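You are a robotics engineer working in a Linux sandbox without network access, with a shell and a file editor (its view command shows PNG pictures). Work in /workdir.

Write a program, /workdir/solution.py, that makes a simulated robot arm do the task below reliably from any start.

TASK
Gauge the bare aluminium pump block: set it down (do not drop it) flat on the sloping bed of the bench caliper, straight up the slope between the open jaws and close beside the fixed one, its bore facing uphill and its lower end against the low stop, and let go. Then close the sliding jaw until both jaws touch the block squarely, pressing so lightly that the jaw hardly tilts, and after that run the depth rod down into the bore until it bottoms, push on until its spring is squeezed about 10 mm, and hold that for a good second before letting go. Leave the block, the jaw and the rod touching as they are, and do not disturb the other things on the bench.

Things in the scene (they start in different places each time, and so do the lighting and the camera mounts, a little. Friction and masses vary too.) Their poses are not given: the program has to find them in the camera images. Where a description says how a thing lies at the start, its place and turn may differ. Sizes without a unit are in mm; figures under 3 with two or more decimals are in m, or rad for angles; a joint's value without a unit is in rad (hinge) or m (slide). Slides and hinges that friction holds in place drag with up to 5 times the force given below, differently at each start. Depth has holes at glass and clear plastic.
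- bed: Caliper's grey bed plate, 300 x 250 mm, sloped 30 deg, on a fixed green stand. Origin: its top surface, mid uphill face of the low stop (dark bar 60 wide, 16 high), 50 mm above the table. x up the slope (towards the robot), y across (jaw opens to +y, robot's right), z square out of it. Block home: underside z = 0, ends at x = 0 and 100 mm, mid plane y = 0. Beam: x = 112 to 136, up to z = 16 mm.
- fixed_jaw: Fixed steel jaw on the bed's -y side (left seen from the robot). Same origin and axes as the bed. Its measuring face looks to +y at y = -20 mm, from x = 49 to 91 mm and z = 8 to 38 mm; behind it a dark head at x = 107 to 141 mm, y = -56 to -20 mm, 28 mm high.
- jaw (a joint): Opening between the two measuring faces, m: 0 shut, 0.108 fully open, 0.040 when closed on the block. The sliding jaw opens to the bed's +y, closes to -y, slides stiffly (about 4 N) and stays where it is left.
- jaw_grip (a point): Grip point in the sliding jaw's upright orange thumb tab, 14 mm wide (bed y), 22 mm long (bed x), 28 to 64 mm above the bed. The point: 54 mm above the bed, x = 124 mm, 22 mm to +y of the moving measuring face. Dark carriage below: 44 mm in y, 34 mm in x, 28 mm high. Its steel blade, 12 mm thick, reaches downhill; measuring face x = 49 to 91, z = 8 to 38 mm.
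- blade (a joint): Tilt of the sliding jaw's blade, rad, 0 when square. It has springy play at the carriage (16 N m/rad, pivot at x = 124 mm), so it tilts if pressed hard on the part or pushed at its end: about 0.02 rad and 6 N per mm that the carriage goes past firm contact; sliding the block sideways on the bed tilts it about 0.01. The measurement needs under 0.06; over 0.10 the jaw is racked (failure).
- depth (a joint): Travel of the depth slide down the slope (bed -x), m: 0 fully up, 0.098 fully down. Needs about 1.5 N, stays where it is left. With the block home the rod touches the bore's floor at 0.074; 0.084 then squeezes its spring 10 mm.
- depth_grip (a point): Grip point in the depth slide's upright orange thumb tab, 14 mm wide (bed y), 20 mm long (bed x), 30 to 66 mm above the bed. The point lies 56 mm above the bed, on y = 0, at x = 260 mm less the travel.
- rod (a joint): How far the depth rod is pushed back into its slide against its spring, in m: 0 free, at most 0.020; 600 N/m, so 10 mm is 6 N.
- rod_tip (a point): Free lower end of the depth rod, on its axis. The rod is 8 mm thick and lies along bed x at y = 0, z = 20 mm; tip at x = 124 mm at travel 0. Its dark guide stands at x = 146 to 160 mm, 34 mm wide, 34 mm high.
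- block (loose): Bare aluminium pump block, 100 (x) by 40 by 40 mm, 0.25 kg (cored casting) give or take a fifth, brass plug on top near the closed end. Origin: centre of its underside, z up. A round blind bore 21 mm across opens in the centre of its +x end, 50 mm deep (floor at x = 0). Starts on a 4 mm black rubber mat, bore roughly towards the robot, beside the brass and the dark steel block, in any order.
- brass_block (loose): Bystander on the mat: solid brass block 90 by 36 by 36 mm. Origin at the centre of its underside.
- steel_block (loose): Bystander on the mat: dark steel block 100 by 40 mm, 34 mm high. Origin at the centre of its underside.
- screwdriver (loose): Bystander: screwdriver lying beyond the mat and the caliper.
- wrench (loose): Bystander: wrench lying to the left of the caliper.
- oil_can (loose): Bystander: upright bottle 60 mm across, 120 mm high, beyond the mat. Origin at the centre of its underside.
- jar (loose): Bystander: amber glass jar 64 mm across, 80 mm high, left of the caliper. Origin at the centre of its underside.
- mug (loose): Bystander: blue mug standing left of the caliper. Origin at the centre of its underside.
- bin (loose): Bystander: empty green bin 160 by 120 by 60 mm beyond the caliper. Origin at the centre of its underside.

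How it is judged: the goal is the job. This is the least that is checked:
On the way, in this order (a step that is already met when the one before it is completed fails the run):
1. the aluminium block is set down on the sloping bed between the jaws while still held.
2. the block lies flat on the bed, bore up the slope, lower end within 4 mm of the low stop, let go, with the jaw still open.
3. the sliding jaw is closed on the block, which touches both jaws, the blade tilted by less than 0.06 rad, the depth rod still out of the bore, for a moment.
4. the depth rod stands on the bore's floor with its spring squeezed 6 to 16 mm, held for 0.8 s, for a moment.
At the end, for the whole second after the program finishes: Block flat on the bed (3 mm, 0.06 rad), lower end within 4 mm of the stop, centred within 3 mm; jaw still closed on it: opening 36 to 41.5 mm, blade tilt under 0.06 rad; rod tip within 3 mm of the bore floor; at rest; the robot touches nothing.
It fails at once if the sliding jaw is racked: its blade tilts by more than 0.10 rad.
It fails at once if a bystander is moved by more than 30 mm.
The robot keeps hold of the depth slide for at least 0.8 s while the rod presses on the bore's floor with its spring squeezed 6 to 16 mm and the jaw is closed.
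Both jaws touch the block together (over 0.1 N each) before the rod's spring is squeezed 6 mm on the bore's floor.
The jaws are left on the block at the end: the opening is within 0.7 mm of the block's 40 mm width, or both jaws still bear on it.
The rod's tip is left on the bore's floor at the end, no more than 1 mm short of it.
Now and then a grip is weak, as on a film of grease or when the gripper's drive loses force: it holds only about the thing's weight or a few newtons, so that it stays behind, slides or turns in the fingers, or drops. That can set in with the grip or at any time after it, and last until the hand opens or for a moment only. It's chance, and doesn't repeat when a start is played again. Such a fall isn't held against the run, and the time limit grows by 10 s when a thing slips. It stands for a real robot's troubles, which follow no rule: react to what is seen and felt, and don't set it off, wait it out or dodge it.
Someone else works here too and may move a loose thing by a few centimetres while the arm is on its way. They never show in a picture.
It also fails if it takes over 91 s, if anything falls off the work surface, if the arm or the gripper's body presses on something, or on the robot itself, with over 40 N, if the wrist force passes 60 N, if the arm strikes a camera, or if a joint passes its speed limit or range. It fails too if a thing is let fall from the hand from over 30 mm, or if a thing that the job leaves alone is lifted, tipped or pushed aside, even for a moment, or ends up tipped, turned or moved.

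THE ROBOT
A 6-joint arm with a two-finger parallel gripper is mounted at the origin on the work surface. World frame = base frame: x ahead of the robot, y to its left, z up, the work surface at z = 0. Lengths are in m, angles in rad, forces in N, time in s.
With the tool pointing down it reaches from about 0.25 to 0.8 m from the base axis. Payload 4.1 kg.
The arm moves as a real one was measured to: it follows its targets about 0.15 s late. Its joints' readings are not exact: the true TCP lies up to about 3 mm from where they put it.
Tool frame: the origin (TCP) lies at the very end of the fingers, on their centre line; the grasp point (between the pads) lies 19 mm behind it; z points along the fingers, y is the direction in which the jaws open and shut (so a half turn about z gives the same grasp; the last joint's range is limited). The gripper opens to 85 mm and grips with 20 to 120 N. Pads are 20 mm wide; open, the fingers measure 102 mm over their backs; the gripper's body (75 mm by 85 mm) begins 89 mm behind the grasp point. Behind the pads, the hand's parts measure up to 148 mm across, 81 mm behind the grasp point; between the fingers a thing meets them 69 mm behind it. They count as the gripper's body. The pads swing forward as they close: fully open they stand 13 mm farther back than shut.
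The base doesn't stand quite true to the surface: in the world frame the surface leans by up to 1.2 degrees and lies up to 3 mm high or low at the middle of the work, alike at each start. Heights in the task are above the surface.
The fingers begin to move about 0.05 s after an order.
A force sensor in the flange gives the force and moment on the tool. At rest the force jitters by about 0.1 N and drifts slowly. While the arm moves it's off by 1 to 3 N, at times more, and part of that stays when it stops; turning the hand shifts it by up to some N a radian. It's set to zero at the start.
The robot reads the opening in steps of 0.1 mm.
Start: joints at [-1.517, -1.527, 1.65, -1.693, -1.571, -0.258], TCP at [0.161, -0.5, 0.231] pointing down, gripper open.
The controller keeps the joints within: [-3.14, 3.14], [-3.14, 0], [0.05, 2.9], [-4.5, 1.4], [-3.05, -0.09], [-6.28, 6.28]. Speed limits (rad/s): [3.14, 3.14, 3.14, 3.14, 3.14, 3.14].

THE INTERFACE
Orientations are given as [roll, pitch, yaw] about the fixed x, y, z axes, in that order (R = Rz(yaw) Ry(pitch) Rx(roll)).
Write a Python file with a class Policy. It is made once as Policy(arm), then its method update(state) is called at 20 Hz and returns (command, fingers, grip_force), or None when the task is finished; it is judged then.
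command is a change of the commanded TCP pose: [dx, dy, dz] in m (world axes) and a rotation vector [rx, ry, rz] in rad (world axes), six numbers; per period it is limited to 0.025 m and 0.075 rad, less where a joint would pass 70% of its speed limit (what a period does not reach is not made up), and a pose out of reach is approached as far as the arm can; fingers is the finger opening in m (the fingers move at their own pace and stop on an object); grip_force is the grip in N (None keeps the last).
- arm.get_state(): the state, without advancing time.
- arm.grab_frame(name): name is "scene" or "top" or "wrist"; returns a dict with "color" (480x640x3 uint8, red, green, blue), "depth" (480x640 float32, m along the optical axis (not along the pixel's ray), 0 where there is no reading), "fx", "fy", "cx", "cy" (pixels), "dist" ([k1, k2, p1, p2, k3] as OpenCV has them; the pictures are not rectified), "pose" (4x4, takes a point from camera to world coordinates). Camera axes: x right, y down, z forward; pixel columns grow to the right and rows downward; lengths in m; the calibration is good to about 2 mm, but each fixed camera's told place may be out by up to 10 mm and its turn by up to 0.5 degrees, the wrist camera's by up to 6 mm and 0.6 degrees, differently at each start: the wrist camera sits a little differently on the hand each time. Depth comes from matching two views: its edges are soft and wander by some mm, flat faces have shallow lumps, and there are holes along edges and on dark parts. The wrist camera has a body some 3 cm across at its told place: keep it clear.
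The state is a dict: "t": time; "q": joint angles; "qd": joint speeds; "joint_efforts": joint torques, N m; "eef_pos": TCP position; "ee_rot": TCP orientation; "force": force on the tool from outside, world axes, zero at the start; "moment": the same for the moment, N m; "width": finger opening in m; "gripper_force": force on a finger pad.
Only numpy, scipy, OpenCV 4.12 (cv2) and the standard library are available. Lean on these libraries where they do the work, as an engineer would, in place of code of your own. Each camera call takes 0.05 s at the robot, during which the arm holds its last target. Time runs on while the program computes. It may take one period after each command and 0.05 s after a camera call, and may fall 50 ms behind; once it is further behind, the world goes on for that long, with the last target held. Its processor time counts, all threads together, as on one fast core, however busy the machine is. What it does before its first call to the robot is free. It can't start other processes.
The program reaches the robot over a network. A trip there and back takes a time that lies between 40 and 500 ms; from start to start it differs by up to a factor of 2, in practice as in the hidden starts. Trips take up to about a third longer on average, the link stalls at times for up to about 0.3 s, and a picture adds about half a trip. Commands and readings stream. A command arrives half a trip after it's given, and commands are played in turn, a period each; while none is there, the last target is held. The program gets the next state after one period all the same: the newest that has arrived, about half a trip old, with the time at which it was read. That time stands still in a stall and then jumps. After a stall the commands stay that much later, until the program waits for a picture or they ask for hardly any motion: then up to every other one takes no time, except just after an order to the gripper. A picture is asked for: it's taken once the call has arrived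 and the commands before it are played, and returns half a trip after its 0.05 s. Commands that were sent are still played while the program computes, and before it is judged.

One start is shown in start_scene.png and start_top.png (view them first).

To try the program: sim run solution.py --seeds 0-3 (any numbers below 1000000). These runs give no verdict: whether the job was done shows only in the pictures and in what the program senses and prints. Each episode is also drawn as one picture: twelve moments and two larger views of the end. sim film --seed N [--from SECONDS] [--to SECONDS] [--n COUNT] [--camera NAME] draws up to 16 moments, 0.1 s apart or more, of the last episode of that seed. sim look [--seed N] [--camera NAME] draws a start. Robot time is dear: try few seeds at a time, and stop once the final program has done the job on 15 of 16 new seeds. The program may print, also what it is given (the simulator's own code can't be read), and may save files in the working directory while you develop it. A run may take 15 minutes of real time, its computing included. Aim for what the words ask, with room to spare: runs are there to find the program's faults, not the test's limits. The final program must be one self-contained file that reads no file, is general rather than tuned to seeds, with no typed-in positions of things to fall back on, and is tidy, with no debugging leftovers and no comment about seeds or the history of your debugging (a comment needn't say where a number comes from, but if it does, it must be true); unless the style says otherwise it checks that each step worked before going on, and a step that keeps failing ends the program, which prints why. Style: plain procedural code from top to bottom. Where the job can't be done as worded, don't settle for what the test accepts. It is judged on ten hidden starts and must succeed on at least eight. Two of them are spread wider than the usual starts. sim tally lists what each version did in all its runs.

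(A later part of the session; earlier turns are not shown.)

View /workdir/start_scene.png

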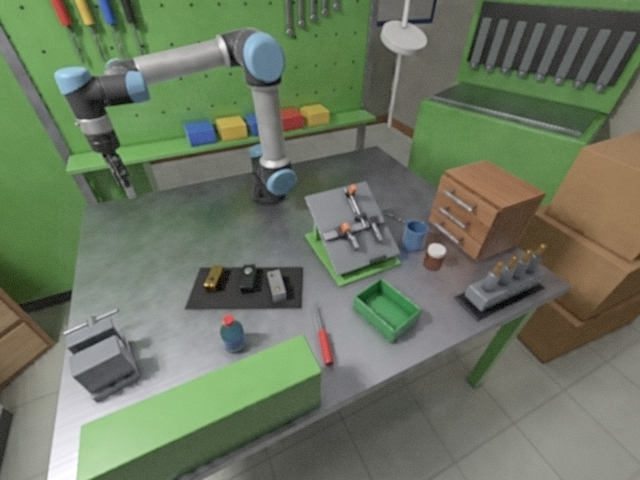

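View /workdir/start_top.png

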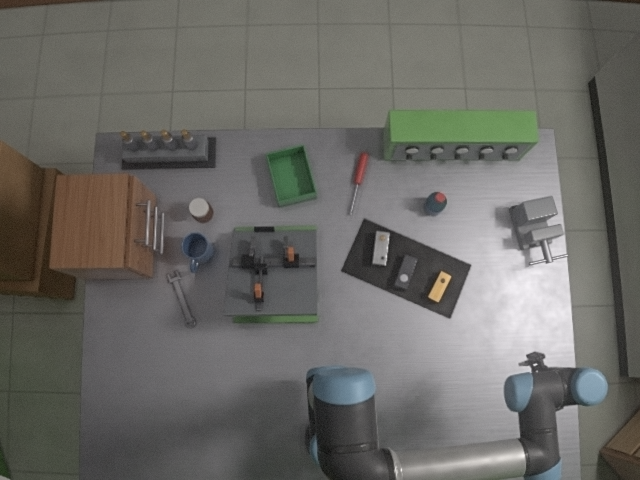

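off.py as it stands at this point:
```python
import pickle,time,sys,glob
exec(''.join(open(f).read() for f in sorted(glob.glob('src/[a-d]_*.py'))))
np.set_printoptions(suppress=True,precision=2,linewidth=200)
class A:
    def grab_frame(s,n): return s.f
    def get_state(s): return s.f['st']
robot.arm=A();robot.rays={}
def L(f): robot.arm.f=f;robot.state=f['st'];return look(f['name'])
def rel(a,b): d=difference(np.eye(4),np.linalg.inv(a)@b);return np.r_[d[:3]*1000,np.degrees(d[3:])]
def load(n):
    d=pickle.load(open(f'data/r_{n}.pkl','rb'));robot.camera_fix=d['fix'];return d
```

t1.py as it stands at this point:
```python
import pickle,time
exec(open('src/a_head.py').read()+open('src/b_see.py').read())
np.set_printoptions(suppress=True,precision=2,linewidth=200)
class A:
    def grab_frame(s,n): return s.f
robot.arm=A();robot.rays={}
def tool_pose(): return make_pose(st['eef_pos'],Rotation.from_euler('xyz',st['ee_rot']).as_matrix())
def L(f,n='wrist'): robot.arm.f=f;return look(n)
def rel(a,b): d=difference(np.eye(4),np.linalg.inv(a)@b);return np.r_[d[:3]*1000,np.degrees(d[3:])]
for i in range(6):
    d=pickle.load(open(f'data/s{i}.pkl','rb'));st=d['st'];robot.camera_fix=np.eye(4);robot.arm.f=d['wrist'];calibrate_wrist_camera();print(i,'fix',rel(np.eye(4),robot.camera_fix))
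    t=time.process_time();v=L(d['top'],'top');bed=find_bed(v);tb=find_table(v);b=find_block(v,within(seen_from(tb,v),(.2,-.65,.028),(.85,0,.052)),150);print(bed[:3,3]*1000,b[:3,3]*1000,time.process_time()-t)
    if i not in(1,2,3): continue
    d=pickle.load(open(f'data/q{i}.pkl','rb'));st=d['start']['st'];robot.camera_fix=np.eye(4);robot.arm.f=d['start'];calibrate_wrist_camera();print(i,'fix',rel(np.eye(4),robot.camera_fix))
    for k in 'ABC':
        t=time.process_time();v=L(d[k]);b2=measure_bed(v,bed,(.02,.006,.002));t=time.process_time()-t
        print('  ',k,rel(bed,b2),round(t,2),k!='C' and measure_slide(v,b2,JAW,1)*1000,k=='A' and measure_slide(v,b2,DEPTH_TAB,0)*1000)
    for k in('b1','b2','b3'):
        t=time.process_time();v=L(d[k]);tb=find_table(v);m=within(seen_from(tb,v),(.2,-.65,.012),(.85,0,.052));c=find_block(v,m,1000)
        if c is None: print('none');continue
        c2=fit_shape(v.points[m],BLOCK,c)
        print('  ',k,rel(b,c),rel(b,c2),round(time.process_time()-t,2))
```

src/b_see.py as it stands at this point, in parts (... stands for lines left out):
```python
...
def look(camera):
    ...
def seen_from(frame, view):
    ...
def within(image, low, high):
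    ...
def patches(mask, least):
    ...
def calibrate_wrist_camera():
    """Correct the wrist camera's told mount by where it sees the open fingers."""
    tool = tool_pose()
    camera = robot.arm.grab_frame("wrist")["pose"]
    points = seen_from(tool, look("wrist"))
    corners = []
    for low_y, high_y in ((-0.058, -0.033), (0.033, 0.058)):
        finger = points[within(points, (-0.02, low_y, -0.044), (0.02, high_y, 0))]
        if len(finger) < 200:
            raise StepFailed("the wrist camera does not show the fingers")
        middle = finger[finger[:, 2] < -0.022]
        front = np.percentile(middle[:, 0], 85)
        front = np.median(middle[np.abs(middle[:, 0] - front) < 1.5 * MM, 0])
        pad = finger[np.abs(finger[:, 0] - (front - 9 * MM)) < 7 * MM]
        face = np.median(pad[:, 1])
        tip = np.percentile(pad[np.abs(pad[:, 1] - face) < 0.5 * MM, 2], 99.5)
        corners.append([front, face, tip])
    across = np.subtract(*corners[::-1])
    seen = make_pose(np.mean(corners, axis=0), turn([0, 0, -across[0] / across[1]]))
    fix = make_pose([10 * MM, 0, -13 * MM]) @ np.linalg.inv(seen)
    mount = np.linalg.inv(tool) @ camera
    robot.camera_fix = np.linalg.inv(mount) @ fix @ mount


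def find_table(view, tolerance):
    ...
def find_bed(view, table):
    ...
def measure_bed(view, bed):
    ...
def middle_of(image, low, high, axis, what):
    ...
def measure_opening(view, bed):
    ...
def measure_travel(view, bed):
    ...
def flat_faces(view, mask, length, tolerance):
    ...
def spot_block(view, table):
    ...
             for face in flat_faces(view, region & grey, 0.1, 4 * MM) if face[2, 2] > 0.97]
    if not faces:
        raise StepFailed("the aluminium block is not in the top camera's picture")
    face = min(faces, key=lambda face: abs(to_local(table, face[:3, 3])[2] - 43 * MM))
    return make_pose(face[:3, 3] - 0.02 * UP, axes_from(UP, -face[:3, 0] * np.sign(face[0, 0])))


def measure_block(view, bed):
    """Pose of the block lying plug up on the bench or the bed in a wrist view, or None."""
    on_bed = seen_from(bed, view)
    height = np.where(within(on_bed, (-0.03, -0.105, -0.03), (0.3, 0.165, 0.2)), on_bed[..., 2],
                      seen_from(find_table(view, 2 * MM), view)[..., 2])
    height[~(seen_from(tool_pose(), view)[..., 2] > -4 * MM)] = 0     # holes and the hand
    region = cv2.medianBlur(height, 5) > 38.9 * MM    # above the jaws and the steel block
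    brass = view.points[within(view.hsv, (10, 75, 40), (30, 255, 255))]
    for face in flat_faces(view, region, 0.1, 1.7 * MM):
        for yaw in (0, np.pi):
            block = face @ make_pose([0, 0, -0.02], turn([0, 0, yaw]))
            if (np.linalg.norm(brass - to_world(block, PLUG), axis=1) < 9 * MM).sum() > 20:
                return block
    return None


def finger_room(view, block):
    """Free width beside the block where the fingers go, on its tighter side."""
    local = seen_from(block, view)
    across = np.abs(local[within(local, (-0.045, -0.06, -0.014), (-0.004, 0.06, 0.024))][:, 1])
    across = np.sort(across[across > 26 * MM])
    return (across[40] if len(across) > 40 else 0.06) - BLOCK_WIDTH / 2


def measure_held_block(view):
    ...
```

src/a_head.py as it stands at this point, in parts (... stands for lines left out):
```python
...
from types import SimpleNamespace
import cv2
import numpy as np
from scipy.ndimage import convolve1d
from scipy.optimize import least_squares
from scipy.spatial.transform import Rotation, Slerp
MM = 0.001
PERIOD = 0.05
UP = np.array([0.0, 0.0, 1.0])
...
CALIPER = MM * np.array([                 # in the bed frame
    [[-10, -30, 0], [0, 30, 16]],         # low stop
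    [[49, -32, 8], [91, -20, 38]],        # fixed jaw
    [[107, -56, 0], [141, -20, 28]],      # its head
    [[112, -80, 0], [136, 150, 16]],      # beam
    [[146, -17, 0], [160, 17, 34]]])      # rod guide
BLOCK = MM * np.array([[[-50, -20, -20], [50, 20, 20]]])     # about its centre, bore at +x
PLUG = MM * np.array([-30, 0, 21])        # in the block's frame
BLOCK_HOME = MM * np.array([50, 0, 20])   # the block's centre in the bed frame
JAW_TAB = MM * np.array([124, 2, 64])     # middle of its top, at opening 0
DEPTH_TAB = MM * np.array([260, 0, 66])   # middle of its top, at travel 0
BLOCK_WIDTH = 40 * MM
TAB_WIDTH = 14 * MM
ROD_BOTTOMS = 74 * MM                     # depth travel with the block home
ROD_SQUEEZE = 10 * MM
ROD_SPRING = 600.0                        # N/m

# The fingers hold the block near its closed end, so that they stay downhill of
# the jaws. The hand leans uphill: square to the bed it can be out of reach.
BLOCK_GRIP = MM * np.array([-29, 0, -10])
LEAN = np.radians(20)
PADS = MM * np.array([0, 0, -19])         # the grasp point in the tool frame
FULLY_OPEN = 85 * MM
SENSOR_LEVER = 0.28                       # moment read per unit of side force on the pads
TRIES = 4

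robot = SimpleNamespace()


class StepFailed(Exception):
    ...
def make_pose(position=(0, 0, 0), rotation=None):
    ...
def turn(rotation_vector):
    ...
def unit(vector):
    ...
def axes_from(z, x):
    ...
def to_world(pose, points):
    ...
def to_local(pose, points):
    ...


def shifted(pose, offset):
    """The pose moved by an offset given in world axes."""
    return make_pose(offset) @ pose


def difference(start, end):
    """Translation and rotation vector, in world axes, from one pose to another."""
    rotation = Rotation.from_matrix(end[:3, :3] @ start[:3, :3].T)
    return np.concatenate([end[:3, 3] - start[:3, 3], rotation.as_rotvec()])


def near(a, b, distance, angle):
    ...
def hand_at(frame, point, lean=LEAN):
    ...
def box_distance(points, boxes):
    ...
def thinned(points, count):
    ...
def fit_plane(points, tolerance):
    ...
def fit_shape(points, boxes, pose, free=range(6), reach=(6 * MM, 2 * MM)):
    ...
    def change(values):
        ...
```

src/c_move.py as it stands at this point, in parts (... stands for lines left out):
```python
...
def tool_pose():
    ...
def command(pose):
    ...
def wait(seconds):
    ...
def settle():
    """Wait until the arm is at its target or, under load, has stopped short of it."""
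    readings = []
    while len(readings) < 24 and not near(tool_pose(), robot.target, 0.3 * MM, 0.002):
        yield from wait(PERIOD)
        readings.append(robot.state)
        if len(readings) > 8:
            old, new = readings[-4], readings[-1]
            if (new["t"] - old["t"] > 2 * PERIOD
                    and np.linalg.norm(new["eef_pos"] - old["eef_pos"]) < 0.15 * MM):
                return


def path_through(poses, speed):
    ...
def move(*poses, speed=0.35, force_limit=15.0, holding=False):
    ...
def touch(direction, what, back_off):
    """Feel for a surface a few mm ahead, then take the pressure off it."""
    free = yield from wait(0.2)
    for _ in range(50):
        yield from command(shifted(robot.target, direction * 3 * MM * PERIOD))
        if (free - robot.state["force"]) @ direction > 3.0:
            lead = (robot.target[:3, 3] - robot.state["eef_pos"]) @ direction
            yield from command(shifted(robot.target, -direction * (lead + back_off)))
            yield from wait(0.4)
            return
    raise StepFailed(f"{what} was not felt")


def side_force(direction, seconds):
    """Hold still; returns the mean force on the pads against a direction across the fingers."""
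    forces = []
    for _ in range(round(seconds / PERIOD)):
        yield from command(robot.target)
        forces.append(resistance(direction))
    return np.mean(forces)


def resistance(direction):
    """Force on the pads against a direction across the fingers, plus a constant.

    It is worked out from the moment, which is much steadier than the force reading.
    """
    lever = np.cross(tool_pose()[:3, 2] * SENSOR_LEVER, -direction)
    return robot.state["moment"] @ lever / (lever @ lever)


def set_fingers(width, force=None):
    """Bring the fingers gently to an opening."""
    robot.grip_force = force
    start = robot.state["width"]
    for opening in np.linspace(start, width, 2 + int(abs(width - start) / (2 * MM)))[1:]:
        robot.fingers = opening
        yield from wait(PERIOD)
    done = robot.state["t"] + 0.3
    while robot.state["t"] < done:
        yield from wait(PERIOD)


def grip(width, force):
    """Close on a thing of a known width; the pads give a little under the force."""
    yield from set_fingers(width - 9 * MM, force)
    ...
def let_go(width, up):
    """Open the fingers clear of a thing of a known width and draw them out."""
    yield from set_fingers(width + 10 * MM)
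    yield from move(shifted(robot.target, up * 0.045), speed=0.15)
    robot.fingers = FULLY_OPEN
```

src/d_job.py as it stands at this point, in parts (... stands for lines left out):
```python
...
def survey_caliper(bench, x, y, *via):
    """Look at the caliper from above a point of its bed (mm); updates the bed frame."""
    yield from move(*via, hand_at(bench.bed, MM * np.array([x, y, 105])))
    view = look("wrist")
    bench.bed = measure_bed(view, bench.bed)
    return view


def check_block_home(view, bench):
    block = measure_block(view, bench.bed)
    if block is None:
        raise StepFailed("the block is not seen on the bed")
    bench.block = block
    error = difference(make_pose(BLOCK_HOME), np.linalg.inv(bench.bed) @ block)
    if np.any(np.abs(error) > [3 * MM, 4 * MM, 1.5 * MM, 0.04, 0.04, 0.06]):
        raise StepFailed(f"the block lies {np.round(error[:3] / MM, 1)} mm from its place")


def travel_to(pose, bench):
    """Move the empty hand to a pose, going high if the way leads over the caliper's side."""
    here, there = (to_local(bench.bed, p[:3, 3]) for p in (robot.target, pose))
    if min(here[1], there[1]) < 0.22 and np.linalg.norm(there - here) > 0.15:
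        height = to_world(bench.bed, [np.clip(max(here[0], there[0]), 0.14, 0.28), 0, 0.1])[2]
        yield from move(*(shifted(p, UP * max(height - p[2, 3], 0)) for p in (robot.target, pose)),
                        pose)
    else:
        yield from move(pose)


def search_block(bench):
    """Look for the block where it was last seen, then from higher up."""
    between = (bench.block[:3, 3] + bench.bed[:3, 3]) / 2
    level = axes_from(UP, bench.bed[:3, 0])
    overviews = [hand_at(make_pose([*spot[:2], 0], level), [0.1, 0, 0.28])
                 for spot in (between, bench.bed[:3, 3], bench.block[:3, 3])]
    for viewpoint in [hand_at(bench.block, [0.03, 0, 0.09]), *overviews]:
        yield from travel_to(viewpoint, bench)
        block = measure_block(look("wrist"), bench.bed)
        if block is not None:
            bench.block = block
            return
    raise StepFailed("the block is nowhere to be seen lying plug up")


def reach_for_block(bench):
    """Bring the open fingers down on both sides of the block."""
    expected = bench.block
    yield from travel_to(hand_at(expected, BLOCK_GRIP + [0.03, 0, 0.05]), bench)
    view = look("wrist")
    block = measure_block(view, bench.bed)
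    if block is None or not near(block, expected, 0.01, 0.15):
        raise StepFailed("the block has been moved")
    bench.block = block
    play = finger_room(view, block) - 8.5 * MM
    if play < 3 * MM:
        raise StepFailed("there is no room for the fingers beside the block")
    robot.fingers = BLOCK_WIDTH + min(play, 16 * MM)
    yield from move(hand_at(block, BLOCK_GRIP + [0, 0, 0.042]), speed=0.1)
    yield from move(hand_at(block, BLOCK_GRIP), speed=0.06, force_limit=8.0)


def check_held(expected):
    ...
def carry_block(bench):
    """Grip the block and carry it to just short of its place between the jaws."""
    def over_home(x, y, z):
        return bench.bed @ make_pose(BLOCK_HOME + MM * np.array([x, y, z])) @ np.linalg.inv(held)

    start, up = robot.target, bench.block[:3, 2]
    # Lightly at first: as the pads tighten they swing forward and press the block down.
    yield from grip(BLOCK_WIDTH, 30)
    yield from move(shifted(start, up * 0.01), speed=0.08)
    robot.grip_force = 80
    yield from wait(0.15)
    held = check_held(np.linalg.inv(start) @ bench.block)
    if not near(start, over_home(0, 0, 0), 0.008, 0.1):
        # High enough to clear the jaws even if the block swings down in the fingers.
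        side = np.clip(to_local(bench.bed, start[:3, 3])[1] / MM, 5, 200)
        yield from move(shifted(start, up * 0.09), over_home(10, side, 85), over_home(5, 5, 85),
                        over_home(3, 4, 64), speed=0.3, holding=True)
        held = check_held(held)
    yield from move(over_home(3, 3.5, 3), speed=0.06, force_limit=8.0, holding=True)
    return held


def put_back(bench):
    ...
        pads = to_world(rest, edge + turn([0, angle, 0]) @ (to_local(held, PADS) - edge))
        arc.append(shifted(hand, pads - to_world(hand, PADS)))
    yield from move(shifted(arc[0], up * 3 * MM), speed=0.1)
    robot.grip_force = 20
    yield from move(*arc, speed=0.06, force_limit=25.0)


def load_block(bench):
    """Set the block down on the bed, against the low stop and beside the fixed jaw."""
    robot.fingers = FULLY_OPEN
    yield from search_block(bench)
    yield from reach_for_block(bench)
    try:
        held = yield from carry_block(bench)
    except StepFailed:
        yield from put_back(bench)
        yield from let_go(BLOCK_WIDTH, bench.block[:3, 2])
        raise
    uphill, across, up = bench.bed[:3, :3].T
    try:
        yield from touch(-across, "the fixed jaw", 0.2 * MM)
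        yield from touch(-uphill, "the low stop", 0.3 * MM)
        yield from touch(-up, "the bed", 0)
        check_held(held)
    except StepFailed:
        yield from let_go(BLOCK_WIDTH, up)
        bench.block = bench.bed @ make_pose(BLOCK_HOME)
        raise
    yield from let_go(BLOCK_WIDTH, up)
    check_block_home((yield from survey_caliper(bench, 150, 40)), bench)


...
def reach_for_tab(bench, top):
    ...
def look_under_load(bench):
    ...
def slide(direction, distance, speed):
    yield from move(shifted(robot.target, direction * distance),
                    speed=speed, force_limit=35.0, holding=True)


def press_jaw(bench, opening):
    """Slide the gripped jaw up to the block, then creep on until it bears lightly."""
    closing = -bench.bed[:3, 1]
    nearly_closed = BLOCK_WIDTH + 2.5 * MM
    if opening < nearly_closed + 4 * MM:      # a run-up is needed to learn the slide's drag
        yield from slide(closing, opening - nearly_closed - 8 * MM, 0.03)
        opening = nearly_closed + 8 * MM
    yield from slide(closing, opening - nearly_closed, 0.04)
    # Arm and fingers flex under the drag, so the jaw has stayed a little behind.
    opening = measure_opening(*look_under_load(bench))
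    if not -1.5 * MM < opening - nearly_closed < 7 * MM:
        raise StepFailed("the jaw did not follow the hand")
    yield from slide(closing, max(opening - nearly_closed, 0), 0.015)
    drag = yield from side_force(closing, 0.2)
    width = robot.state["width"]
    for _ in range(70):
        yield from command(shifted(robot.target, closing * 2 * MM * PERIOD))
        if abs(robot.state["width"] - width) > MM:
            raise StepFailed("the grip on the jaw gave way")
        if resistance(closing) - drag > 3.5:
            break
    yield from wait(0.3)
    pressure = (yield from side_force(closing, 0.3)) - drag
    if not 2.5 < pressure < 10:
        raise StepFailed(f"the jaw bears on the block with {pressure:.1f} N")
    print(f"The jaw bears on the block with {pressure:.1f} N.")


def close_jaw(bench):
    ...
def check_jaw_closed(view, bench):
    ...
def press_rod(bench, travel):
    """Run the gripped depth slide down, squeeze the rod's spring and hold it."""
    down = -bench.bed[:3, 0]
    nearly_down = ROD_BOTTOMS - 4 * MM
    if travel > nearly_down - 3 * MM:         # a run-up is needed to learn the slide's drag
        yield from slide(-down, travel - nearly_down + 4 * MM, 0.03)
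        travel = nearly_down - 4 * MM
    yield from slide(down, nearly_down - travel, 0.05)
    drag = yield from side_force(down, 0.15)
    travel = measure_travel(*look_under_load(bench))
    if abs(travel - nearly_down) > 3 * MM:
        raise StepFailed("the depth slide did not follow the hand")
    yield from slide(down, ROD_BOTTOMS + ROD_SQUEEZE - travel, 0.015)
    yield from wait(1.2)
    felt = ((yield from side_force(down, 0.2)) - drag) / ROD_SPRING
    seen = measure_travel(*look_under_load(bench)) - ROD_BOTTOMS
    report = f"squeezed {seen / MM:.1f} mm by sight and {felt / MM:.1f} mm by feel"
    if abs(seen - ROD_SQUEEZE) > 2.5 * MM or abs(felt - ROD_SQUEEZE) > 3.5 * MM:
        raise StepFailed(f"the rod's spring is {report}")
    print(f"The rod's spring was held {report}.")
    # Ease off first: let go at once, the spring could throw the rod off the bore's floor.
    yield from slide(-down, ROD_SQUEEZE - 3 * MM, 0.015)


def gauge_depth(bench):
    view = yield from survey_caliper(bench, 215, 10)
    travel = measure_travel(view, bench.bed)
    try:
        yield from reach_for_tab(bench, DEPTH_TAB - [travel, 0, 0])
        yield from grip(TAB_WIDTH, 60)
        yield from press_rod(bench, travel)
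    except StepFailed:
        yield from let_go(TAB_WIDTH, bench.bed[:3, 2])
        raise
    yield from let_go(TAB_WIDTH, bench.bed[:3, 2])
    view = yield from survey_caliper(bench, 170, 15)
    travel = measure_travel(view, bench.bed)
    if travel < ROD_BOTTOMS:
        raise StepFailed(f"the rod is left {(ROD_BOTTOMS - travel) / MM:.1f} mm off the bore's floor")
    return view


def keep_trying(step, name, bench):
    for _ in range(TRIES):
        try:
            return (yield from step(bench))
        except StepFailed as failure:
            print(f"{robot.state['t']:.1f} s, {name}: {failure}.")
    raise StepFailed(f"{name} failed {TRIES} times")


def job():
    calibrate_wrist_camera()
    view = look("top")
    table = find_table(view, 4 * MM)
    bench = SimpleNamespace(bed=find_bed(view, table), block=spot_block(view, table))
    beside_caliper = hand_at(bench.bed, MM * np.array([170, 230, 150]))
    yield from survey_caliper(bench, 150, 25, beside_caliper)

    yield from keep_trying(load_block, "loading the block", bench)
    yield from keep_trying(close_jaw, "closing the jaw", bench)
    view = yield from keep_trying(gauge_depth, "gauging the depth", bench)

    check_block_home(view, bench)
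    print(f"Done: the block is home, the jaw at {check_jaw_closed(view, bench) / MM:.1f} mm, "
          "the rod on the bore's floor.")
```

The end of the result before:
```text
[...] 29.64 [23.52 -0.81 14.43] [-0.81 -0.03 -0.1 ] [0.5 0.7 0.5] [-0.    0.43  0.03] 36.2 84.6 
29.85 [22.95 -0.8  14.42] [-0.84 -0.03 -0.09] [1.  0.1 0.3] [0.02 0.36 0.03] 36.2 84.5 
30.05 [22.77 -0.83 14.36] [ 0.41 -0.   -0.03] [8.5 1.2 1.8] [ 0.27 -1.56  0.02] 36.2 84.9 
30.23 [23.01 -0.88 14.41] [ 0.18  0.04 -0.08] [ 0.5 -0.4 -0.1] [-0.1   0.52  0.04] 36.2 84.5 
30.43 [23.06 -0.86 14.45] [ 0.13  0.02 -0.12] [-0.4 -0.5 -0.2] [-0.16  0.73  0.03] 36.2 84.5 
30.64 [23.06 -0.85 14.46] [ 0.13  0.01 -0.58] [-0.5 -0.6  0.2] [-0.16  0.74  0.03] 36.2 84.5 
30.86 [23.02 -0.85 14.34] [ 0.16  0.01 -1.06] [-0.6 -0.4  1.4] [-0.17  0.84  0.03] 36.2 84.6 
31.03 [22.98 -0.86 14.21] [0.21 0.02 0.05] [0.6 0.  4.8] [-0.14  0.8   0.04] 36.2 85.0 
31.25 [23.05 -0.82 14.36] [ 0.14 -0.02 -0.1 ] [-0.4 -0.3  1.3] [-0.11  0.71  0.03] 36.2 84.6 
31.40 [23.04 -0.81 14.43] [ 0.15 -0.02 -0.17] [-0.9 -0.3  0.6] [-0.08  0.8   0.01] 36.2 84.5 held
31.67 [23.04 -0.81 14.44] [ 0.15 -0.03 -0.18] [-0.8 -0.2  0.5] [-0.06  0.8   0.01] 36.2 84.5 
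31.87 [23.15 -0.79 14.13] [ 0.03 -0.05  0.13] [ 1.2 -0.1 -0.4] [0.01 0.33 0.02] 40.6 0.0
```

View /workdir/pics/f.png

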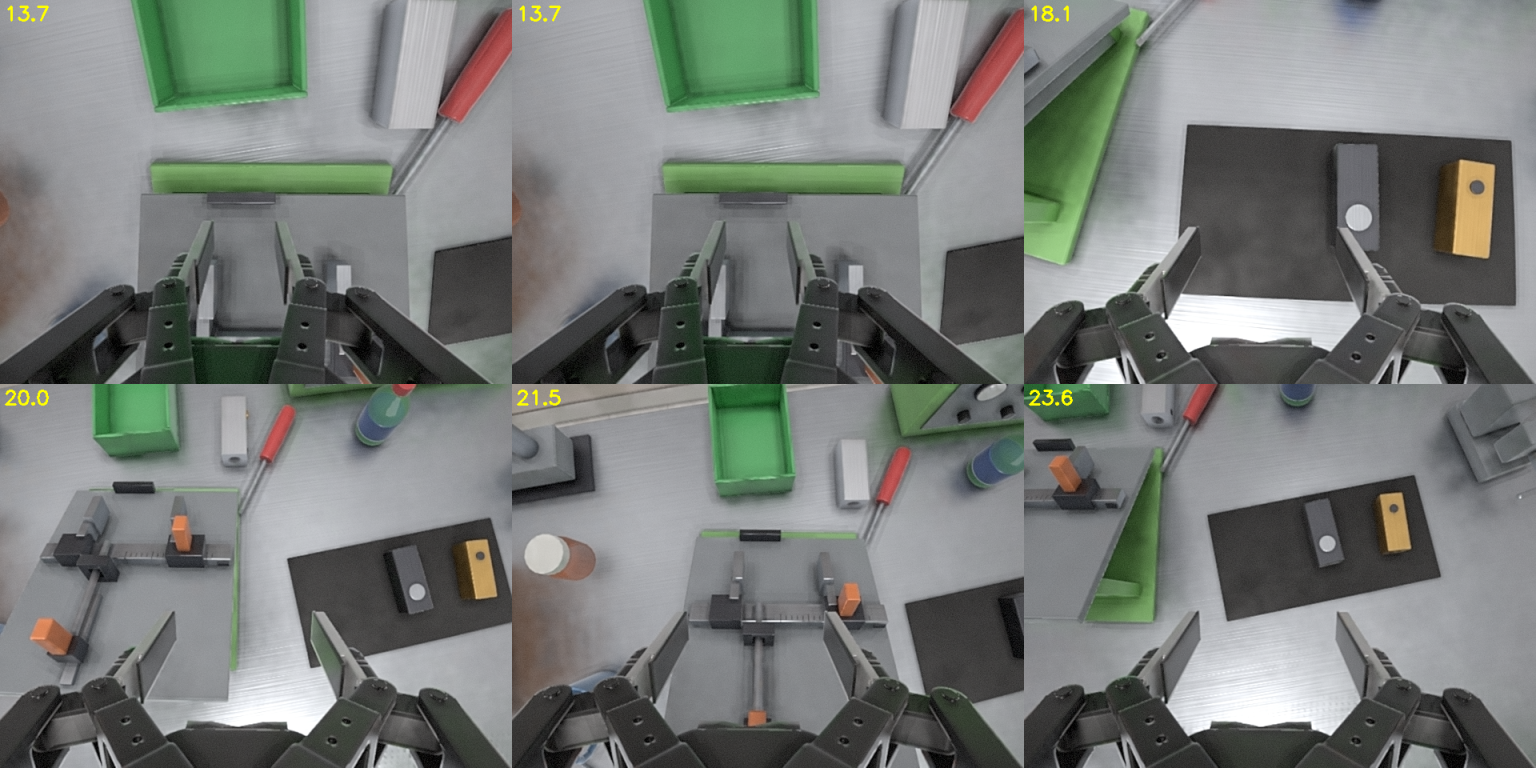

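```bash
cd /workdir; cat > t5.py <<'E'
import pickle,glob,numpy as np,sys,os
np.set_printoptions(suppress=True,precision=2,linewidth=200)
for n in sorted(glob.glob('data/r_*.pkl'),key=os.path.getmtime)[-int(sys.argv[1]):]:
    d=pickle.load(open(n,'rb'));S=[s[0] for s in d['states']];t=np.array([s['t'] for s in S]);qd=abs(np.array([s['qd'] for s in S]));q=np.array([s['q'] for s in S]);F=np.array([s['force'] for s in S])
    i,j=np.unravel_index(qd.argmax(),qd.shape);B=d['bed'];g=[k for k,s in enumerate(S) if s['gripper_force']>0.2][0]
    print(n[7:13],'r %.3f'%np.hypot(*B[:2,3]),'yaw %.0f'%np.degrees(np.arctan2(B[1,2],B[0,2])),'qd %.2f j%d t%.1f'%(qd.max(),j,t[i]),'q3 %.2f t%.1f'%(q[:,2].min(),t[q[:,2].argmin()]),'F first %.1f'%np.linalg.norm(F[t<3.7],axis=1).max(),'desc %.1f'%np.linalg.norm(F[g-35:g-5]-F[g-35],axis=1).max(),'blk',((S[g]['eef_pos']-B[:3,3])@B[:3,:3]*1000).round(),'stall %.2f'%np.sort(np.diff(t))[-2])
E
python3 t5.py 40
```

```text
229013 r 0.716 yaw 11 qd 1.59 j2 t5.1 q3 0.91 t24.0 F first 8.2 desc 1.8 blk [ 214.  327. -168.] stall 0.29
243677 r 0.690 yaw -9 qd 1.42 j3 t5.5 q3 1.08 t23.6 F first 2.8 desc 1.3 blk [ 35. 475. -65.] stall 0.28
257313 r 0.637 yaw 2 qd 1.44 j3 t12.6 q3 1.25 t13.5 F first 3.6 desc 1.1 blk [-43. 375. -16.] stall 0.33
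242962 r 0.654 yaw -4 qd 1.04 j3 t13.6 q3 1.23 t14.4 F first 5.2 desc 1.4 blk [-10. 452. -37.] stall 0.34
232388 r 0.679 yaw -10 qd 1.09 j3 t12.8 q3 1.11 t13.5 F first 5.1 desc 1.3 blk [ 16. 444. -52.] stall 0.27
268018 r 0.653 yaw -3 qd 1.11 j2 t13.4 q3 1.19 t14.1 F first 5.9 desc 1.3 blk [  99.  444. -100.] stall 0.33
262319 r 0.653 yaw 8 qd 0.94 j2 t13.2 q3 1.16 t13.8 F first 8.9 desc 1.3 blk [ 107.  481. -109.] stall 0.38
244819 r 0.697 yaw 8 qd 1.23 j2 t13.9 q3 1.00 t14.6 F first 4.7 desc 1.1 blk [ 222.  476. -171.] stall 0.38
269071 r 0.684 yaw -9 qd 1.46 j2 t13.5 q3 1.12 t14.2 F first 3.4 desc 1.2 blk [ 87. 368. -92.] stall 0.32
227258 r 0.617 yaw -6 qd 1.70 j3 t15.1 q3 1.37 t15.9 F first 3.6 desc 1.1 blk [ 29. 302. -60.] stall 0.30
236649 r 0.627 yaw -10 qd 0.84 j0 t5.2 q3 1.32 t14.9 F first 4.5 desc 1.3 blk [ 25. 638. -64.] stall 0.41
262556 r 0.697 yaw 9 qd 1.58 j2 t12.9 q3 0.96 t13.3 F first 2.7 desc 1.2 blk [ 94. 359. -96.] stall 0.29
248426 r 0.599 yaw -8 qd 1.56 j3 t12.3 q3 1.42 t25.8 F first 3.7 desc 1.4 blk [  1. 349. -42.] stall 0.32
266891 r 0.668 yaw -5 qd 1.05 j5 t5.1 q3 1.16 t14.6 F first 5.1 desc 1.2 blk [ 58. 568. -80.] stall 0.28
241519 r 0.640 yaw -11 qd 1.31 j2 t12.9 q3 1.25 t13.7 F first 3.9 desc 0.8 blk [ 87. 386. -93.] stall 0.32
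238510 r 0.713 yaw -3 qd 1.93 j5 t5.4 q3 0.93 t14.5 F first 6.0 desc 1.1 blk [ 80. 248. -90.] stall 0.32
267780 r 0.710 yaw -2 qd 1.09 j2 t14.6 q3 0.92 t34.6 F first 3.6 desc 1.4 blk [ 132.  528. -123.] stall 0.43
253582 r 0.686 yaw -10 qd 1.64 j2 t12.5 q3 0.94 t16.2 F first 5.0 desc 1.1 blk [ 85. 335. -92.] stall 0.46
266983 r 0.661 yaw -10 qd 0.98 j5 t23.9 q3 1.20 t25.1 F first 2.8 desc 1.1 blk [-46. 496. -18.] stall 0.50
264359 r 0.692 yaw 1 qd 1.14 j5 t22.8 q3 1.01 t24.3 F first 7.5 desc 1.4 blk [ 79. 504. -89.] stall 0.41
263752 r 0.671 yaw -9 qd 0.80 j3 t23.8 q3 1.12 t24.6 F first 3.2 desc 1.8 blk [ 16. 551. -57.] stall 0.41
```

```bash
cd /workdir; python3 - <<'E'
def edit(f,*pairs):
    s=open(f).read()
    for a,b in pairs:
        assert a in s,a
        s=s.replace(a,b)
    open(f,'w').write(s)
def between(f,a,b):
    s=open(f).read();return s[s.index(a):s.index(b)]
f='src/b_see.py'
edit(f,('''    brass = view.points[within(view.hsv, (10, 75, 40), (30, 255, 255))]
''',''),('''            if (np.linalg.norm(brass - to_world(block, PLUG), axis=1) < 9 * MM).sum() > 20:''','''            if shows_plug(view, block):'''),
('def measure_block(','''def shows_plug(view, block):
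    """Whether the brass plug is seen where a block at this pose would have it."""
    brass = view.points[within(view.hsv, (8, 70, 25), (32, 255, 255))] - to_world(block, PLUG)
    brass = brass[np.linalg.norm(brass, axis=1) < 15 * MM]
    return len(brass) > 20 and np.linalg.norm(brass.mean(axis=0)) < 4 * MM


def measure_block('''),
('(-0.004, 0.06, 0.024)','(-0.006, 0.06, 0.024)'),
('''    fix = make_pose([10 * MM, 0, -13 * MM]) @''','''    fix = make_pose(OPEN_PAD_CORNERS) @'''))
edit('src/a_head.py',('FULLY_OPEN = ','OPEN_PAD_CORNERS = MM * np.array([10, 0, -13])   # midway between those on the camera\'s side\nFULLY_OPEN = '),
('TRIES = 4','TURN_SPEED = 0.8                          # rad/s\nTRIES = 4'))
f='src/c_move.py'
edit(f,('/ 1.2)','/ TURN_SPEED)'),('len(readings) < 24','len(readings) < 40'),
(between(f,'def move','def touch'),'''def move(*poses, speed, force_limit=20.0, grip_slack=np.inf):
    """Move through the poses and come to rest.

    Fails if the hand meets something, from which it then backs off, or if the
    finger opening changes by more than `grip_slack`.
    """
    start = robot.state
    path = [robot.target, *path_through(poses, speed)]
    for i, pose in enumerate(path[1:], 1):
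        yield from command(pose)
        force = robot.state["force"]
        if (np.linalg.norm(force - start["force"]) > force_limit
                and np.linalg.norm(force) > np.linalg.norm(start["force"])):
            for earlier in path[:i][::-1][:10]:
                yield from command(earlier)
            yield from settle()
            raise StepFailed("the hand met something on its way")
        if abs(robot.state["width"] - start["width"]) > grip_slack:
            yield from settle()
            raise StepFailed("the grip gave way")
    yield from settle()


def travel(*poses, speed=0.35, **guards):
    """Move fast through free space, making up for any step that the controller cut short."""
    def arrived():
        return near(tool_pose(), robot.target, MM, 0.005)

    for _ in range(2):
        yield from move(*poses, speed=speed, **guards)
        if not arrived():
            yield from wait(0.5)
        if arrived():
            return
        robot.target, poses, speed = tool_pose(), poses[-1:], 0.08
    raise StepFailed("the arm does not reach its target")


'''),
(between(f,'def side_force','def set_fingers'),'''def resistance(direction):
    """Force on the pads against a direction across the fingers, plus a constant.

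    It is worked out from the moment, which is much steadier than the force reading.
    """
    lever = np.cross(tool_pose()[:3, 2] * SENSOR_LEVER, -direction)
    return robot.state["moment"] @ lever / (lever @ lever)


def steady_resistance(direction):
    """Hold still for a moment; returns the mean resistance meanwhile."""
    forces = []
    for _ in range(4):
        yield from command(robot.target)
        forces.append(resistance(direction))
    return np.mean(forces)


'''),
('''    yield from set_fingers(width + 10 * MM)''','''    yield from set_fingers(min(max(width, robot.state["width"]) + 10 * MM, FULLY_OPEN))'''))
f='src/d_job.py'
edit(f,('yield from move(*via, hand_at','yield from travel(*via, hand_at'),
(between(f,'def travel_to','def search_block'),'''def go_to(pose, bench):
    """Take the empty hand to a pose, going high if the way may lead over the caliper."""
    here, there = (to_local(bench.bed, p[:3, 3]) for p in (robot.target, pose))
    via = []
    if min(here[1], there[1]) < 0.22 and np.linalg.norm(there - here) > 0.15:
        height = to_world(bench.bed, [np.clip(max(here[0], there[0]), 0.14, 0.28), 0, 0.1])[2]
        via = [raised_to(robot.target, height), raised_to(pose, height)]
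    yield from travel(*via, pose)


'''),('travel_to(','go_to('),
('''    yield from move(hand_at(block, BLOCK_GRIP), speed=0.06''','''    if not shows_plug(look("wrist"), block):
        raise StepFailed("the block has been moved")
    yield from move(hand_at(block, BLOCK_GRIP), speed=0.06'''),
(between(f,'    if not near(start, over_home','def load_block'),'''    if robot.state["gripper_force"] < 25:
        raise StepFailed("the grip on the block is weak")
    if not near(start, over_home(0, 0, 0), 0.008, 0.1):
        # High enough to clear the jaws even if the block swings down in the fingers,
        # then plumb down, so that if it slips out it lands uphill of the low stop.
        side = np.clip(to_local(bench.bed, start[:3, 3])[1] / MM, 15, 200)
        yield from travel(shifted(start, up * 0.09), over_home(15, side, 85), over_home(28, 15, 85),
                          over_home(28, 4, 64), speed=0.3, grip_slack=4 * MM)
        held = check_held(held)
        yield from move(over_home(3, 3.5, 20), over_home(3, 3.5, 3),
                        speed=0.07, force_limit=8.0, grip_slack=4 * MM)
    else:
        yield from move(over_home(3, 3.5, 3), speed=0.03, force_limit=8.0)


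def put_back(bench):
    """Lay a block that is still in the fingers down where it was picked up.

    If it has swung down, its bore end lands first and it pivots level in a light grip.
    """
    rest, up = bench.block, bench.block[:3, 2]
    hand = hand_at(rest, BLOCK_GRIP)
    carried_off = not near(robot.target, hand, 0.03, 0.2)
    held = measure_held_block(look("wrist"))
    if held is not None and carried_off:
        hand = hand_at(rest, BLOCK_GRIP, lean=0)
        height = bench.bed[2, 3] + 0.13
        yield from travel(raised_to(robot.target, height), raised_to(hand, height),
                          shifted(hand, up * 0.08), speed=0.25)
        held = measure_held_block(look("wrist"))
    if held is None:
        return
    bore = rest[:3, :3].T @ hand[:3, :3] @ held[:3, 0]
    pitch = np.arctan2(-bore[2], bore[0])
    edge = np.array([np.copysign(0.05, pitch), 0, -0.02])
    arc = []
    for angle in np.linspace(pitch, 0, 7):
        pads = to_world(rest, edge + turn([0, angle, 0]) @ (to_local(held, PADS) - edge))
        arc.append(shifted(hand, pads - to_world(hand, PADS)))
    if carried_off:
        yield from move(shifted(arc[0], up * 3 * MM), speed=0.1)
    robot.grip_force = 20
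    yield from move(*arc, speed=0.06 if abs(pitch) > 0.3 else 0.02, force_limit=25.0)


'''),
('held = yield from carry_block(bench)','yield from carry_block(bench)'),
('''        check_held(held)
    except''','    except'),
('force_limit=35.0, holding=True','force_limit=38.0, grip_slack=1.5 * MM'),
('side_force(closing, 0.2)','steady_resistance(closing)'),('''    yield from wait(0.3)
    pressure = (yield from side_force(closing, 0.3))''','''    yield from wait(0.4)
    pressure = (yield from steady_resistance(closing))'''),('side_force(down, 0.15)','steady_resistance(down)'),('side_force(down, 0.2)','steady_resistance(down)'),
('''    if travel < ROD_BOTTOMS:
        raise StepFailed(f"the rod is left {(ROD_BOTTOMS - travel) / MM:.1f} mm off the bore's floor")''','''    if travel < ROD_BOTTOMS + MM:
        raise StepFailed("the rod has come back from the bore's floor")'''),
('''    beside_caliper = hand_at(bench.bed, MM * np.array([170, 230, 150]))
    yield from survey_caliper(bench, 150, 25, beside_caliper)

''','''
    yield from keep_trying(locate_caliper, "locating the caliper", bench)
'''),
('def check_block_home','''def locate_caliper(bench):
    beside_it = hand_at(bench.bed, MM * np.array([170, 230, 150]))
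    yield from survey_caliper(bench, 150, 25, beside_it)


def check_block_home'''),
('def keep_trying','''# ---------------------------------------------------------------- the job

def keep_trying'''))
import re
for f in('src/c_move.py','src/d_job.py'):
    s=open(f).read();s=re.sub(r'(def|from) travel\(',r'\1 fly_to(',s);open(f,'w').write(s)
edit('src/a_head.py',('def difference','''def raised_to(pose, height):
    return shifted(pose, UP * max(height - pose[2, 3], 0))


def difference'''))
E
cat src/[a-e]_*.py > solution.py; wc solution.py; sed -n '/loading the block$/,$p' solution.py; cat > t6.py <<'E'
from off import *
for n in sorted(glob.glob('data/r_*.pkl')):
  d=load(n[7:-4]);o=[]
  for f in d['frames'][4:]:
    if f['st']['width']<.06: continue
    v=L(f);p=to_local(d['bed'],f['st']['eef_pos']);b=measure_block(v,measure_bed(v,d['bed']) if p[1]<.05 and .1<p[0] and p[2]<.12 else d['bed'])
    if b is None:o.append('None@%.0f'%f['st']['t']);continue
    br=v.points[within(v.hsv, (8, 70, 25), (32, 255, 255))] - to_world(b, PLUG);br=br[np.linalg.norm(br,axis=1)<.015]
    m=np.linalg.norm(v.points-to_world(b,PLUG),axis=2)<.005
    o.append('%d/%.1f/s%d'%(len(br),np.linalg.norm(br.mean(0))*1000,np.median(v.hsv[m][:,1])))
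  print(n[7:13],*o)
E
OMP_NUM_THREADS=1 python3 t6.py
```

```text
  831  4413 35214 solution.py
# ---------------------------------------------------------------- loading the block

def survey_caliper(bench, x, y, *via):
    """Look at the caliper from above a point of its bed (mm); updates the bed frame."""
    yield from fly_to(*via, hand_at(bench.bed, MM * np.array([x, y, 105])))
    view = look("wrist")
    bench.bed = measure_bed(view, bench.bed)
    return view


def locate_caliper(bench):
    beside_it = hand_at(bench.bed, MM * np.array([170, 230, 150]))
    yield from survey_caliper(bench, 150, 25, beside_it)


def check_block_home(view, bench):
    block = measure_block(view, bench.bed)
    if block is None:
        raise StepFailed("the block is not seen on the bed")
    bench.block = block
    error = difference(make_pose(BLOCK_HOME), np.linalg.inv(bench.bed) @ block)
    if np.any(np.abs(error) > [3 * MM, 4 * MM, 1.5 * MM, 0.04, 0.04, 0.06]):
        raise StepFailed(f"the block lies {np.round(error[:3] / MM, 1)} mm from its place")


def go_to(pose, bench):
    """Take the empty hand to a pose, going high if the way may lead over the caliper."""
    here, there = (to_local(bench.bed, p[:3, 3]) for p in (robot.target, pose))
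    via = []
    if min(here[1], there[1]) < 0.22 and np.linalg.norm(there - here) > 0.15:
        height = to_world(bench.bed, [np.clip(max(here[0], there[0]), 0.14, 0.28), 0, 0.1])[2]
        via = [raised_to(robot.target, height), raised_to(pose, height)]
    yield from fly_to(*via, pose)


def search_block(bench):
    """Look for the block where it was last seen, then from higher up."""
    between = (bench.block[:3, 3] + bench.bed[:3, 3]) / 2
    level = axes_from(UP, bench.bed[:3, 0])
    overviews = [hand_at(make_pose([*spot[:2], 0], level), [0.1, 0, 0.28])
                 for spot in (between, bench.bed[:3, 3], bench.block[:3, 3])]
    for viewpoint in [hand_at(bench.block, [0.03, 0, 0.09]), *overviews]:
        yield from go_to(viewpoint, bench)
        block = measure_block(look("wrist"), bench.bed)
        if block is not None:
            bench.block = block
            return
    raise StepFailed("the block is nowhere to be seen lying plug up")


def reach_for_block(bench):
    """Bring the open fingers down on both sides of the block."""
    expected = bench.block
    yield from go_to(hand_at(expected, BLOCK_GRIP + [0.03, 0, 0.05]), bench)
    view = look("wrist")
    block = measure_block(view, bench.bed)
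    if block is None or not near(block, expected, 0.01, 0.15):
        raise StepFailed("the block has been moved")
    bench.block = block
    play = finger_room(view, block) - 8.5 * MM
    if play < 3 * MM:
        raise StepFailed("there is no room for the fingers beside the block")
    robot.fingers = BLOCK_WIDTH + min(play, 16 * MM)
    yield from move(hand_at(block, BLOCK_GRIP + [0, 0, 0.042]), speed=0.1)
    if not shows_plug(look("wrist"), block):
        raise StepFailed("the block has been moved")
    yield from move(hand_at(block, BLOCK_GRIP), speed=0.06, force_limit=8.0)


def check_held(expected):
    """The block's pose in the tool frame, provided that it has not slipped."""
    held = measure_held_block(look("wrist"))
    if held is None or not near(held, expected, 3.5 * MM, 0.05):
        raise StepFailed("the block slipped in the fingers")
    return held


def carry_block(bench):
    """Grip the block and carry it to just short of its place between the jaws."""
    def over_home(x, y, z):
        return bench.bed @ make_pose(BLOCK_HOME + MM * np.array([x, y, z])) @ np.linalg.inv(held)

    start, up = robot.target, bench.block[:3, 2]
    # Lightly at first: as the pads tighten they swing forward and press the block down.
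    yield from grip(BLOCK_WIDTH, 30)
    yield from move(shifted(start, up * 0.01), speed=0.08)
    robot.grip_force = 80
    yield from wait(0.15)
    held = check_held(np.linalg.inv(start) @ bench.block)
    if robot.state["gripper_force"] < 25:
        raise StepFailed("the grip on the block is weak")
    if not near(start, over_home(0, 0, 0), 0.008, 0.1):
        # High enough to clear the jaws even if the block swings down in the fingers,
        # then plumb down, so that if it slips out it lands uphill of the low stop.
        side = np.clip(to_local(bench.bed, start[:3, 3])[1] / MM, 15, 200)
        yield from fly_to(shifted(start, up * 0.09), over_home(15, side, 85), over_home(28, 15, 85),
                          over_home(28, 4, 64), speed=0.3, grip_slack=4 * MM)
        held = check_held(held)
        yield from move(over_home(3, 3.5, 20), over_home(3, 3.5, 3),
                        speed=0.07, force_limit=8.0, grip_slack=4 * MM)
    else:
        yield from move(over_home(3, 3.5, 3), speed=0.03, force_limit=8.0)


def put_back(bench):
    """Lay a block that is still in the fingers down where it was picked up.

    If it has swung down, its bore end lands first and it pivots level in a light grip.
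    """
    rest, up = bench.block, bench.block[:3, 2]
    hand = hand_at(rest, BLOCK_GRIP)
    carried_off = not near(robot.target, hand, 0.03, 0.2)
    held = measure_held_block(look("wrist"))
    if held is not None and carried_off:
        hand = hand_at(rest, BLOCK_GRIP, lean=0)
        height = bench.bed[2, 3] + 0.13
        yield from fly_to(raised_to(robot.target, height), raised_to(hand, height),
                          shifted(hand, up * 0.08), speed=0.25)
        held = measure_held_block(look("wrist"))
    if held is None:
        return
    bore = rest[:3, :3].T @ hand[:3, :3] @ held[:3, 0]
    pitch = np.arctan2(-bore[2], bore[0])
    edge = np.array([np.copysign(0.05, pitch), 0, -0.02])
    arc = []
    for angle in np.linspace(pitch, 0, 7):
        pads = to_world(rest, edge + turn([0, angle, 0]) @ (to_local(held, PADS) - edge))
        arc.append(shifted(hand, pads - to_world(hand, PADS)))
    if carried_off:
        yield from move(shifted(arc[0], up * 3 * MM), speed=0.1)
    robot.grip_force = 20
    yield from move(*arc, speed=0.06 if abs(pitch) > 0.3 else 0.02, force_limit=25.0)


def load_block(bench):
    """Set the block down on the bed, against the low stop and beside the fixed jaw."""
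    robot.fingers = FULLY_OPEN
    yield from search_block(bench)
    yield from reach_for_block(bench)
    try:
        yield from carry_block(bench)
    except StepFailed:
        yield from put_back(bench)
        yield from let_go(BLOCK_WIDTH, bench.block[:3, 2])
        raise
    uphill, across, up = bench.bed[:3, :3].T
    try:
        yield from touch(-across, "the fixed jaw", 0.2 * MM)
        yield from touch(-uphill, "the low stop", 0.3 * MM)
        yield from touch(-up, "the bed", 0)
    except StepFailed:
        yield from let_go(BLOCK_WIDTH, up)
        bench.block = bench.bed @ make_pose(BLOCK_HOME)
        raise
    yield from let_go(BLOCK_WIDTH, up)
    check_block_home((yield from survey_caliper(bench, 150, 40)), bench)


# ---------------------------------------------------------------- gauging

def reach_for_tab(bench, top):
    """Bring the fingers down on both sides of the thumb tab with the given top."""
    robot.fingers = TAB_WIDTH + 16 * MM
    yield from move(hand_at(bench.bed, top + MM * np.array([-4, 0, 14])), speed=0.15)
    yield from move(hand_at(bench.bed, top + MM * np.array([-4, 0, -22])),
                    speed=0.08, force_limit=8.0)


def look_under_load(bench):
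    """A wrist view and the bed frame in it, which shifts as the arm flexes."""
    view = look("wrist")
    return view, measure_bed(view, bench.bed)


def slide(direction, distance, speed):
    yield from move(shifted(robot.target, direction * distance),
                    speed=speed, force_limit=38.0, grip_slack=1.5 * MM)


def press_jaw(bench, opening):
    """Slide the gripped jaw up to the block, then creep on until it bears lightly."""
    closing = -bench.bed[:3, 1]
    nearly_closed = BLOCK_WIDTH + 2.5 * MM
    if opening < nearly_closed + 4 * MM:      # a run-up is needed to learn the slide's drag
        yield from slide(closing, opening - nearly_closed - 8 * MM, 0.03)
        opening = nearly_closed + 8 * MM
    yield from slide(closing, opening - nearly_closed, 0.04)
    # Arm and fingers flex under the drag, so the jaw has stayed a little behind.
    opening = measure_opening(*look_under_load(bench))
    if not -1.5 * MM < opening - nearly_closed < 7 * MM:
        raise StepFailed("the jaw did not follow the hand")
    yield from slide(closing, max(opening - nearly_closed, 0), 0.015)
    drag = yield from steady_resistance(closing)
    width = robot.state["width"]
    for _ in range(70):
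        yield from command(shifted(robot.target, closing * 2 * MM * PERIOD))
        if abs(robot.state["width"] - width) > MM:
            raise StepFailed("the grip on the jaw gave way")
        if resistance(closing) - drag > 3.5:
            break
    yield from wait(0.4)
    pressure = (yield from steady_resistance(closing)) - drag
    if not 2.5 < pressure < 10:
        raise StepFailed(f"the jaw bears on the block with {pressure:.1f} N")
    print(f"The jaw bears on the block with {pressure:.1f} N.")


def close_jaw(bench):
    view = yield from survey_caliper(bench, 150, 40)
    opening = measure_opening(view, bench.bed)
    try:
        yield from reach_for_tab(bench, JAW_TAB + [0, opening, 0])
        yield from grip(TAB_WIDTH, 50)
        yield from press_jaw(bench, opening)
    except StepFailed:
        yield from let_go(TAB_WIDTH + 6 * MM, bench.bed[:3, 2])
        raise
    yield from let_go(TAB_WIDTH + 6 * MM, bench.bed[:3, 2])
    check_jaw_closed((yield from survey_caliper(bench, 215, 10)), bench)


def check_jaw_closed(view, bench):
    opening = measure_opening(view, bench.bed)
    if not -3.5 * MM < opening - BLOCK_WIDTH < MM:
        raise StepFailed(f"the jaw is seen at {opening / MM:.1f} mm")
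    return opening


def press_rod(bench, travel):
    """Run the gripped depth slide down, squeeze the rod's spring and hold it."""
    down = -bench.bed[:3, 0]
    nearly_down = ROD_BOTTOMS - 4 * MM
    if travel > nearly_down - 3 * MM:         # a run-up is needed to learn the slide's drag
        yield from slide(-down, travel - nearly_down + 4 * MM, 0.03)
        travel = nearly_down - 4 * MM
    yield from slide(down, nearly_down - travel, 0.05)
    drag = yield from steady_resistance(down)
    travel = measure_travel(*look_under_load(bench))
    if abs(travel - nearly_down) > 3 * MM:
        raise StepFailed("the depth slide did not follow the hand")
    yield from slide(down, ROD_BOTTOMS + ROD_SQUEEZE - travel, 0.015)
    yield from wait(1.2)
    felt = ((yield from steady_resistance(down)) - drag) / ROD_SPRING
    seen = measure_travel(*look_under_load(bench)) - ROD_BOTTOMS
    report = f"squeezed {seen / MM:.1f} mm by sight and {felt / MM:.1f} mm by feel"
    if abs(seen - ROD_SQUEEZE) > 2.5 * MM or abs(felt - ROD_SQUEEZE) > 3.5 * MM:
        raise StepFailed(f"the rod's spring is {report}")
    print(f"The rod's spring was held {report}.")
    # Ease off first: let go at once, the spring could throw the rod off the bore's floor.
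    yield from slide(-down, ROD_SQUEEZE - 3 * MM, 0.015)


def gauge_depth(bench):
    view = yield from survey_caliper(bench, 215, 10)
    travel = measure_travel(view, bench.bed)
    try:
        yield from reach_for_tab(bench, DEPTH_TAB - [travel, 0, 0])
        yield from grip(TAB_WIDTH, 60)
        yield from press_rod(bench, travel)
    except StepFailed:
        yield from let_go(TAB_WIDTH, bench.bed[:3, 2])
        raise
    yield from let_go(TAB_WIDTH, bench.bed[:3, 2])
    view = yield from survey_caliper(bench, 170, 15)
    travel = measure_travel(view, bench.bed)
    if travel < ROD_BOTTOMS + MM:
        raise StepFailed("the rod has come back from the bore's floor")
    return view


# ---------------------------------------------------------------- the job

def keep_trying(step, name, bench):
    for _ in range(TRIES):
        try:
            return (yield from step(bench))
        except StepFailed as failure:
            print(f"{robot.state['t']:.1f} s, {name}: {failure}.")
    raise StepFailed(f"{name} failed {TRIES} times")


def job():
    calibrate_wrist_camera()
    view = look("top")
    table = find_table(view, 4 * MM)
    bench = SimpleNamespace(bed=find_bed(view, table), block=spot_block(view, table))

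    yield from keep_trying(locate_caliper, "locating the caliper", bench)
    yield from keep_trying(load_block, "loading the block", bench)
    yield from keep_trying(close_jaw, "closing the jaw", bench)
    view = yield from keep_trying(gauge_depth, "gauging the depth", bench)

    check_block_home(view, bench)
    print(f"Done: the block is home, the jaw at {check_jaw_closed(view, bench) / MM:.1f} mm, "
          "the rod on the bore's floor.")


class Policy:
    def __init__(self, arm):
        robot.arm = arm
        robot.state = arm.get_state()
        robot.target = tool_pose()
        robot.fingers, robot.grip_force = FULLY_OPEN, None
        robot.rays = {}
        robot.camera_fix = np.eye(4)
        self.commands = job()

    def update(self, state):
        robot.state = state
        try:
            return next(self.commands, None)
        except StepFailed as failure:
            print(f"Stopped: {failure}.")
            return None
227258 271/2.0/s128 436/1.9/s131 269/2.0/s128 441/1.9/s130 238/2.1/s103 239/2.1/s103 242/2.2/s120 239/2.3/s119 242/2.5/s117
229013 326/2.1/s117 292/1.8/s119 278/2.0/s121 282/1.7/s117
232388 257/2.0/s116 371/2.1/s108 277/1.9/s131 279/1.9/s131 287/1.7/s134 282/1.9/s134 285/2.0/s130
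236649 257/2.1/s124 400/2.0/s123 263/2.0/s130 262/1.8/s130 243/2.7/s126 247/2.4/s126 258/1.8/s129
238510 287/2.2/s115 415/1.9/s113 282/2.1/s123 288/1.7/s123 254/1.8/s116 254/2.1/s116 269/2.1/s119
241519 261/2.0/s117 433/1.9/s120 306/1.9/s121 298/1.8/s120 291/1.9/s120 296/2.6/s119 297/1.8/s119
242962 281/2.0/s126 427/2.0/s131 306/1.8/s138 307/1.6/s138 310/1.6/s148 311/1.8/s147 309/1.9/s140
243677 353/2.0/s130 356/1.5/s141 343/1.6/s143 344/1.6/s140
244819 289/1.9/s121 430/1.9/s116 248/2.2/s102 248/2.0/s102 250/2.0/s101 254/2.3/s104 248/1.8/s103
248426 306/1.9/s134 468/1.8/s137 330/1.9/s142 299/2.2/s137 468/2.2/s136 325/1.8/s142 324/1.6/s143 324/2.1/s142 322/1.4/s143 337/1.8/s144
253582 275/2.0/s122 409/2.1/s121 None@18 None@20 None@22 None@24
257313 280/2.0/s132 475/1.9/s134 288/1.8/s126 291/1.9/s126 287/2.2/s130 290/2.6/s129 292/1.9/s128
262319 273/2.0/s132 407/2.0/s124 278/1.9/s141 278/1.7/s141 267/2.2/s141 269/2.4/s141 277/1.7/s139
262556 243/2.1/s106 405/1.9/s111 285/2.2/s118 279/1.9/s119 273/2.0/s116 264/2.4/s115 278/1.9/s119
263752 296/1.9/s137 482/2.0/s137 313/1.9/s136 486/1.8/s138 304/1.9/s131
264359 242/2.1/s122 420/1.9/s118 277/2.3/s121 432/1.9/s119 293/1.8/s125
266891 270/2.2/s127 438/2.0/s124 298/1.8/s120 298/1.8/s121 317/2.0/s129 313/1.8/s129 312/1.9/s129 310/1.8/s130 312/1.9/s129
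266983 275/2.0/s128 400/2.1/s126 251/2.1/s121 409/2.0/s127 287/1.9/s143
267780 272/2.2/s121 446/1.9/s123 276/2.2/s121 449/2.0/s123 312/1.8/s133 307/1.8/s133 307/1.7/s138 308/1.7/s140 301/1.7/s136
268018 259/2.0/s122 428/2.0/s120 284/2.1/s131 277/2.1/s131 276/2.2/s137 274/1.8/s138 277/1.7/s134
269071 275/2.1/s124 415/1.7/s127 305/1.9/s131 301/1.9/s131 320/1.6/s137 320/1.9/s136 313/1.6/s132
```

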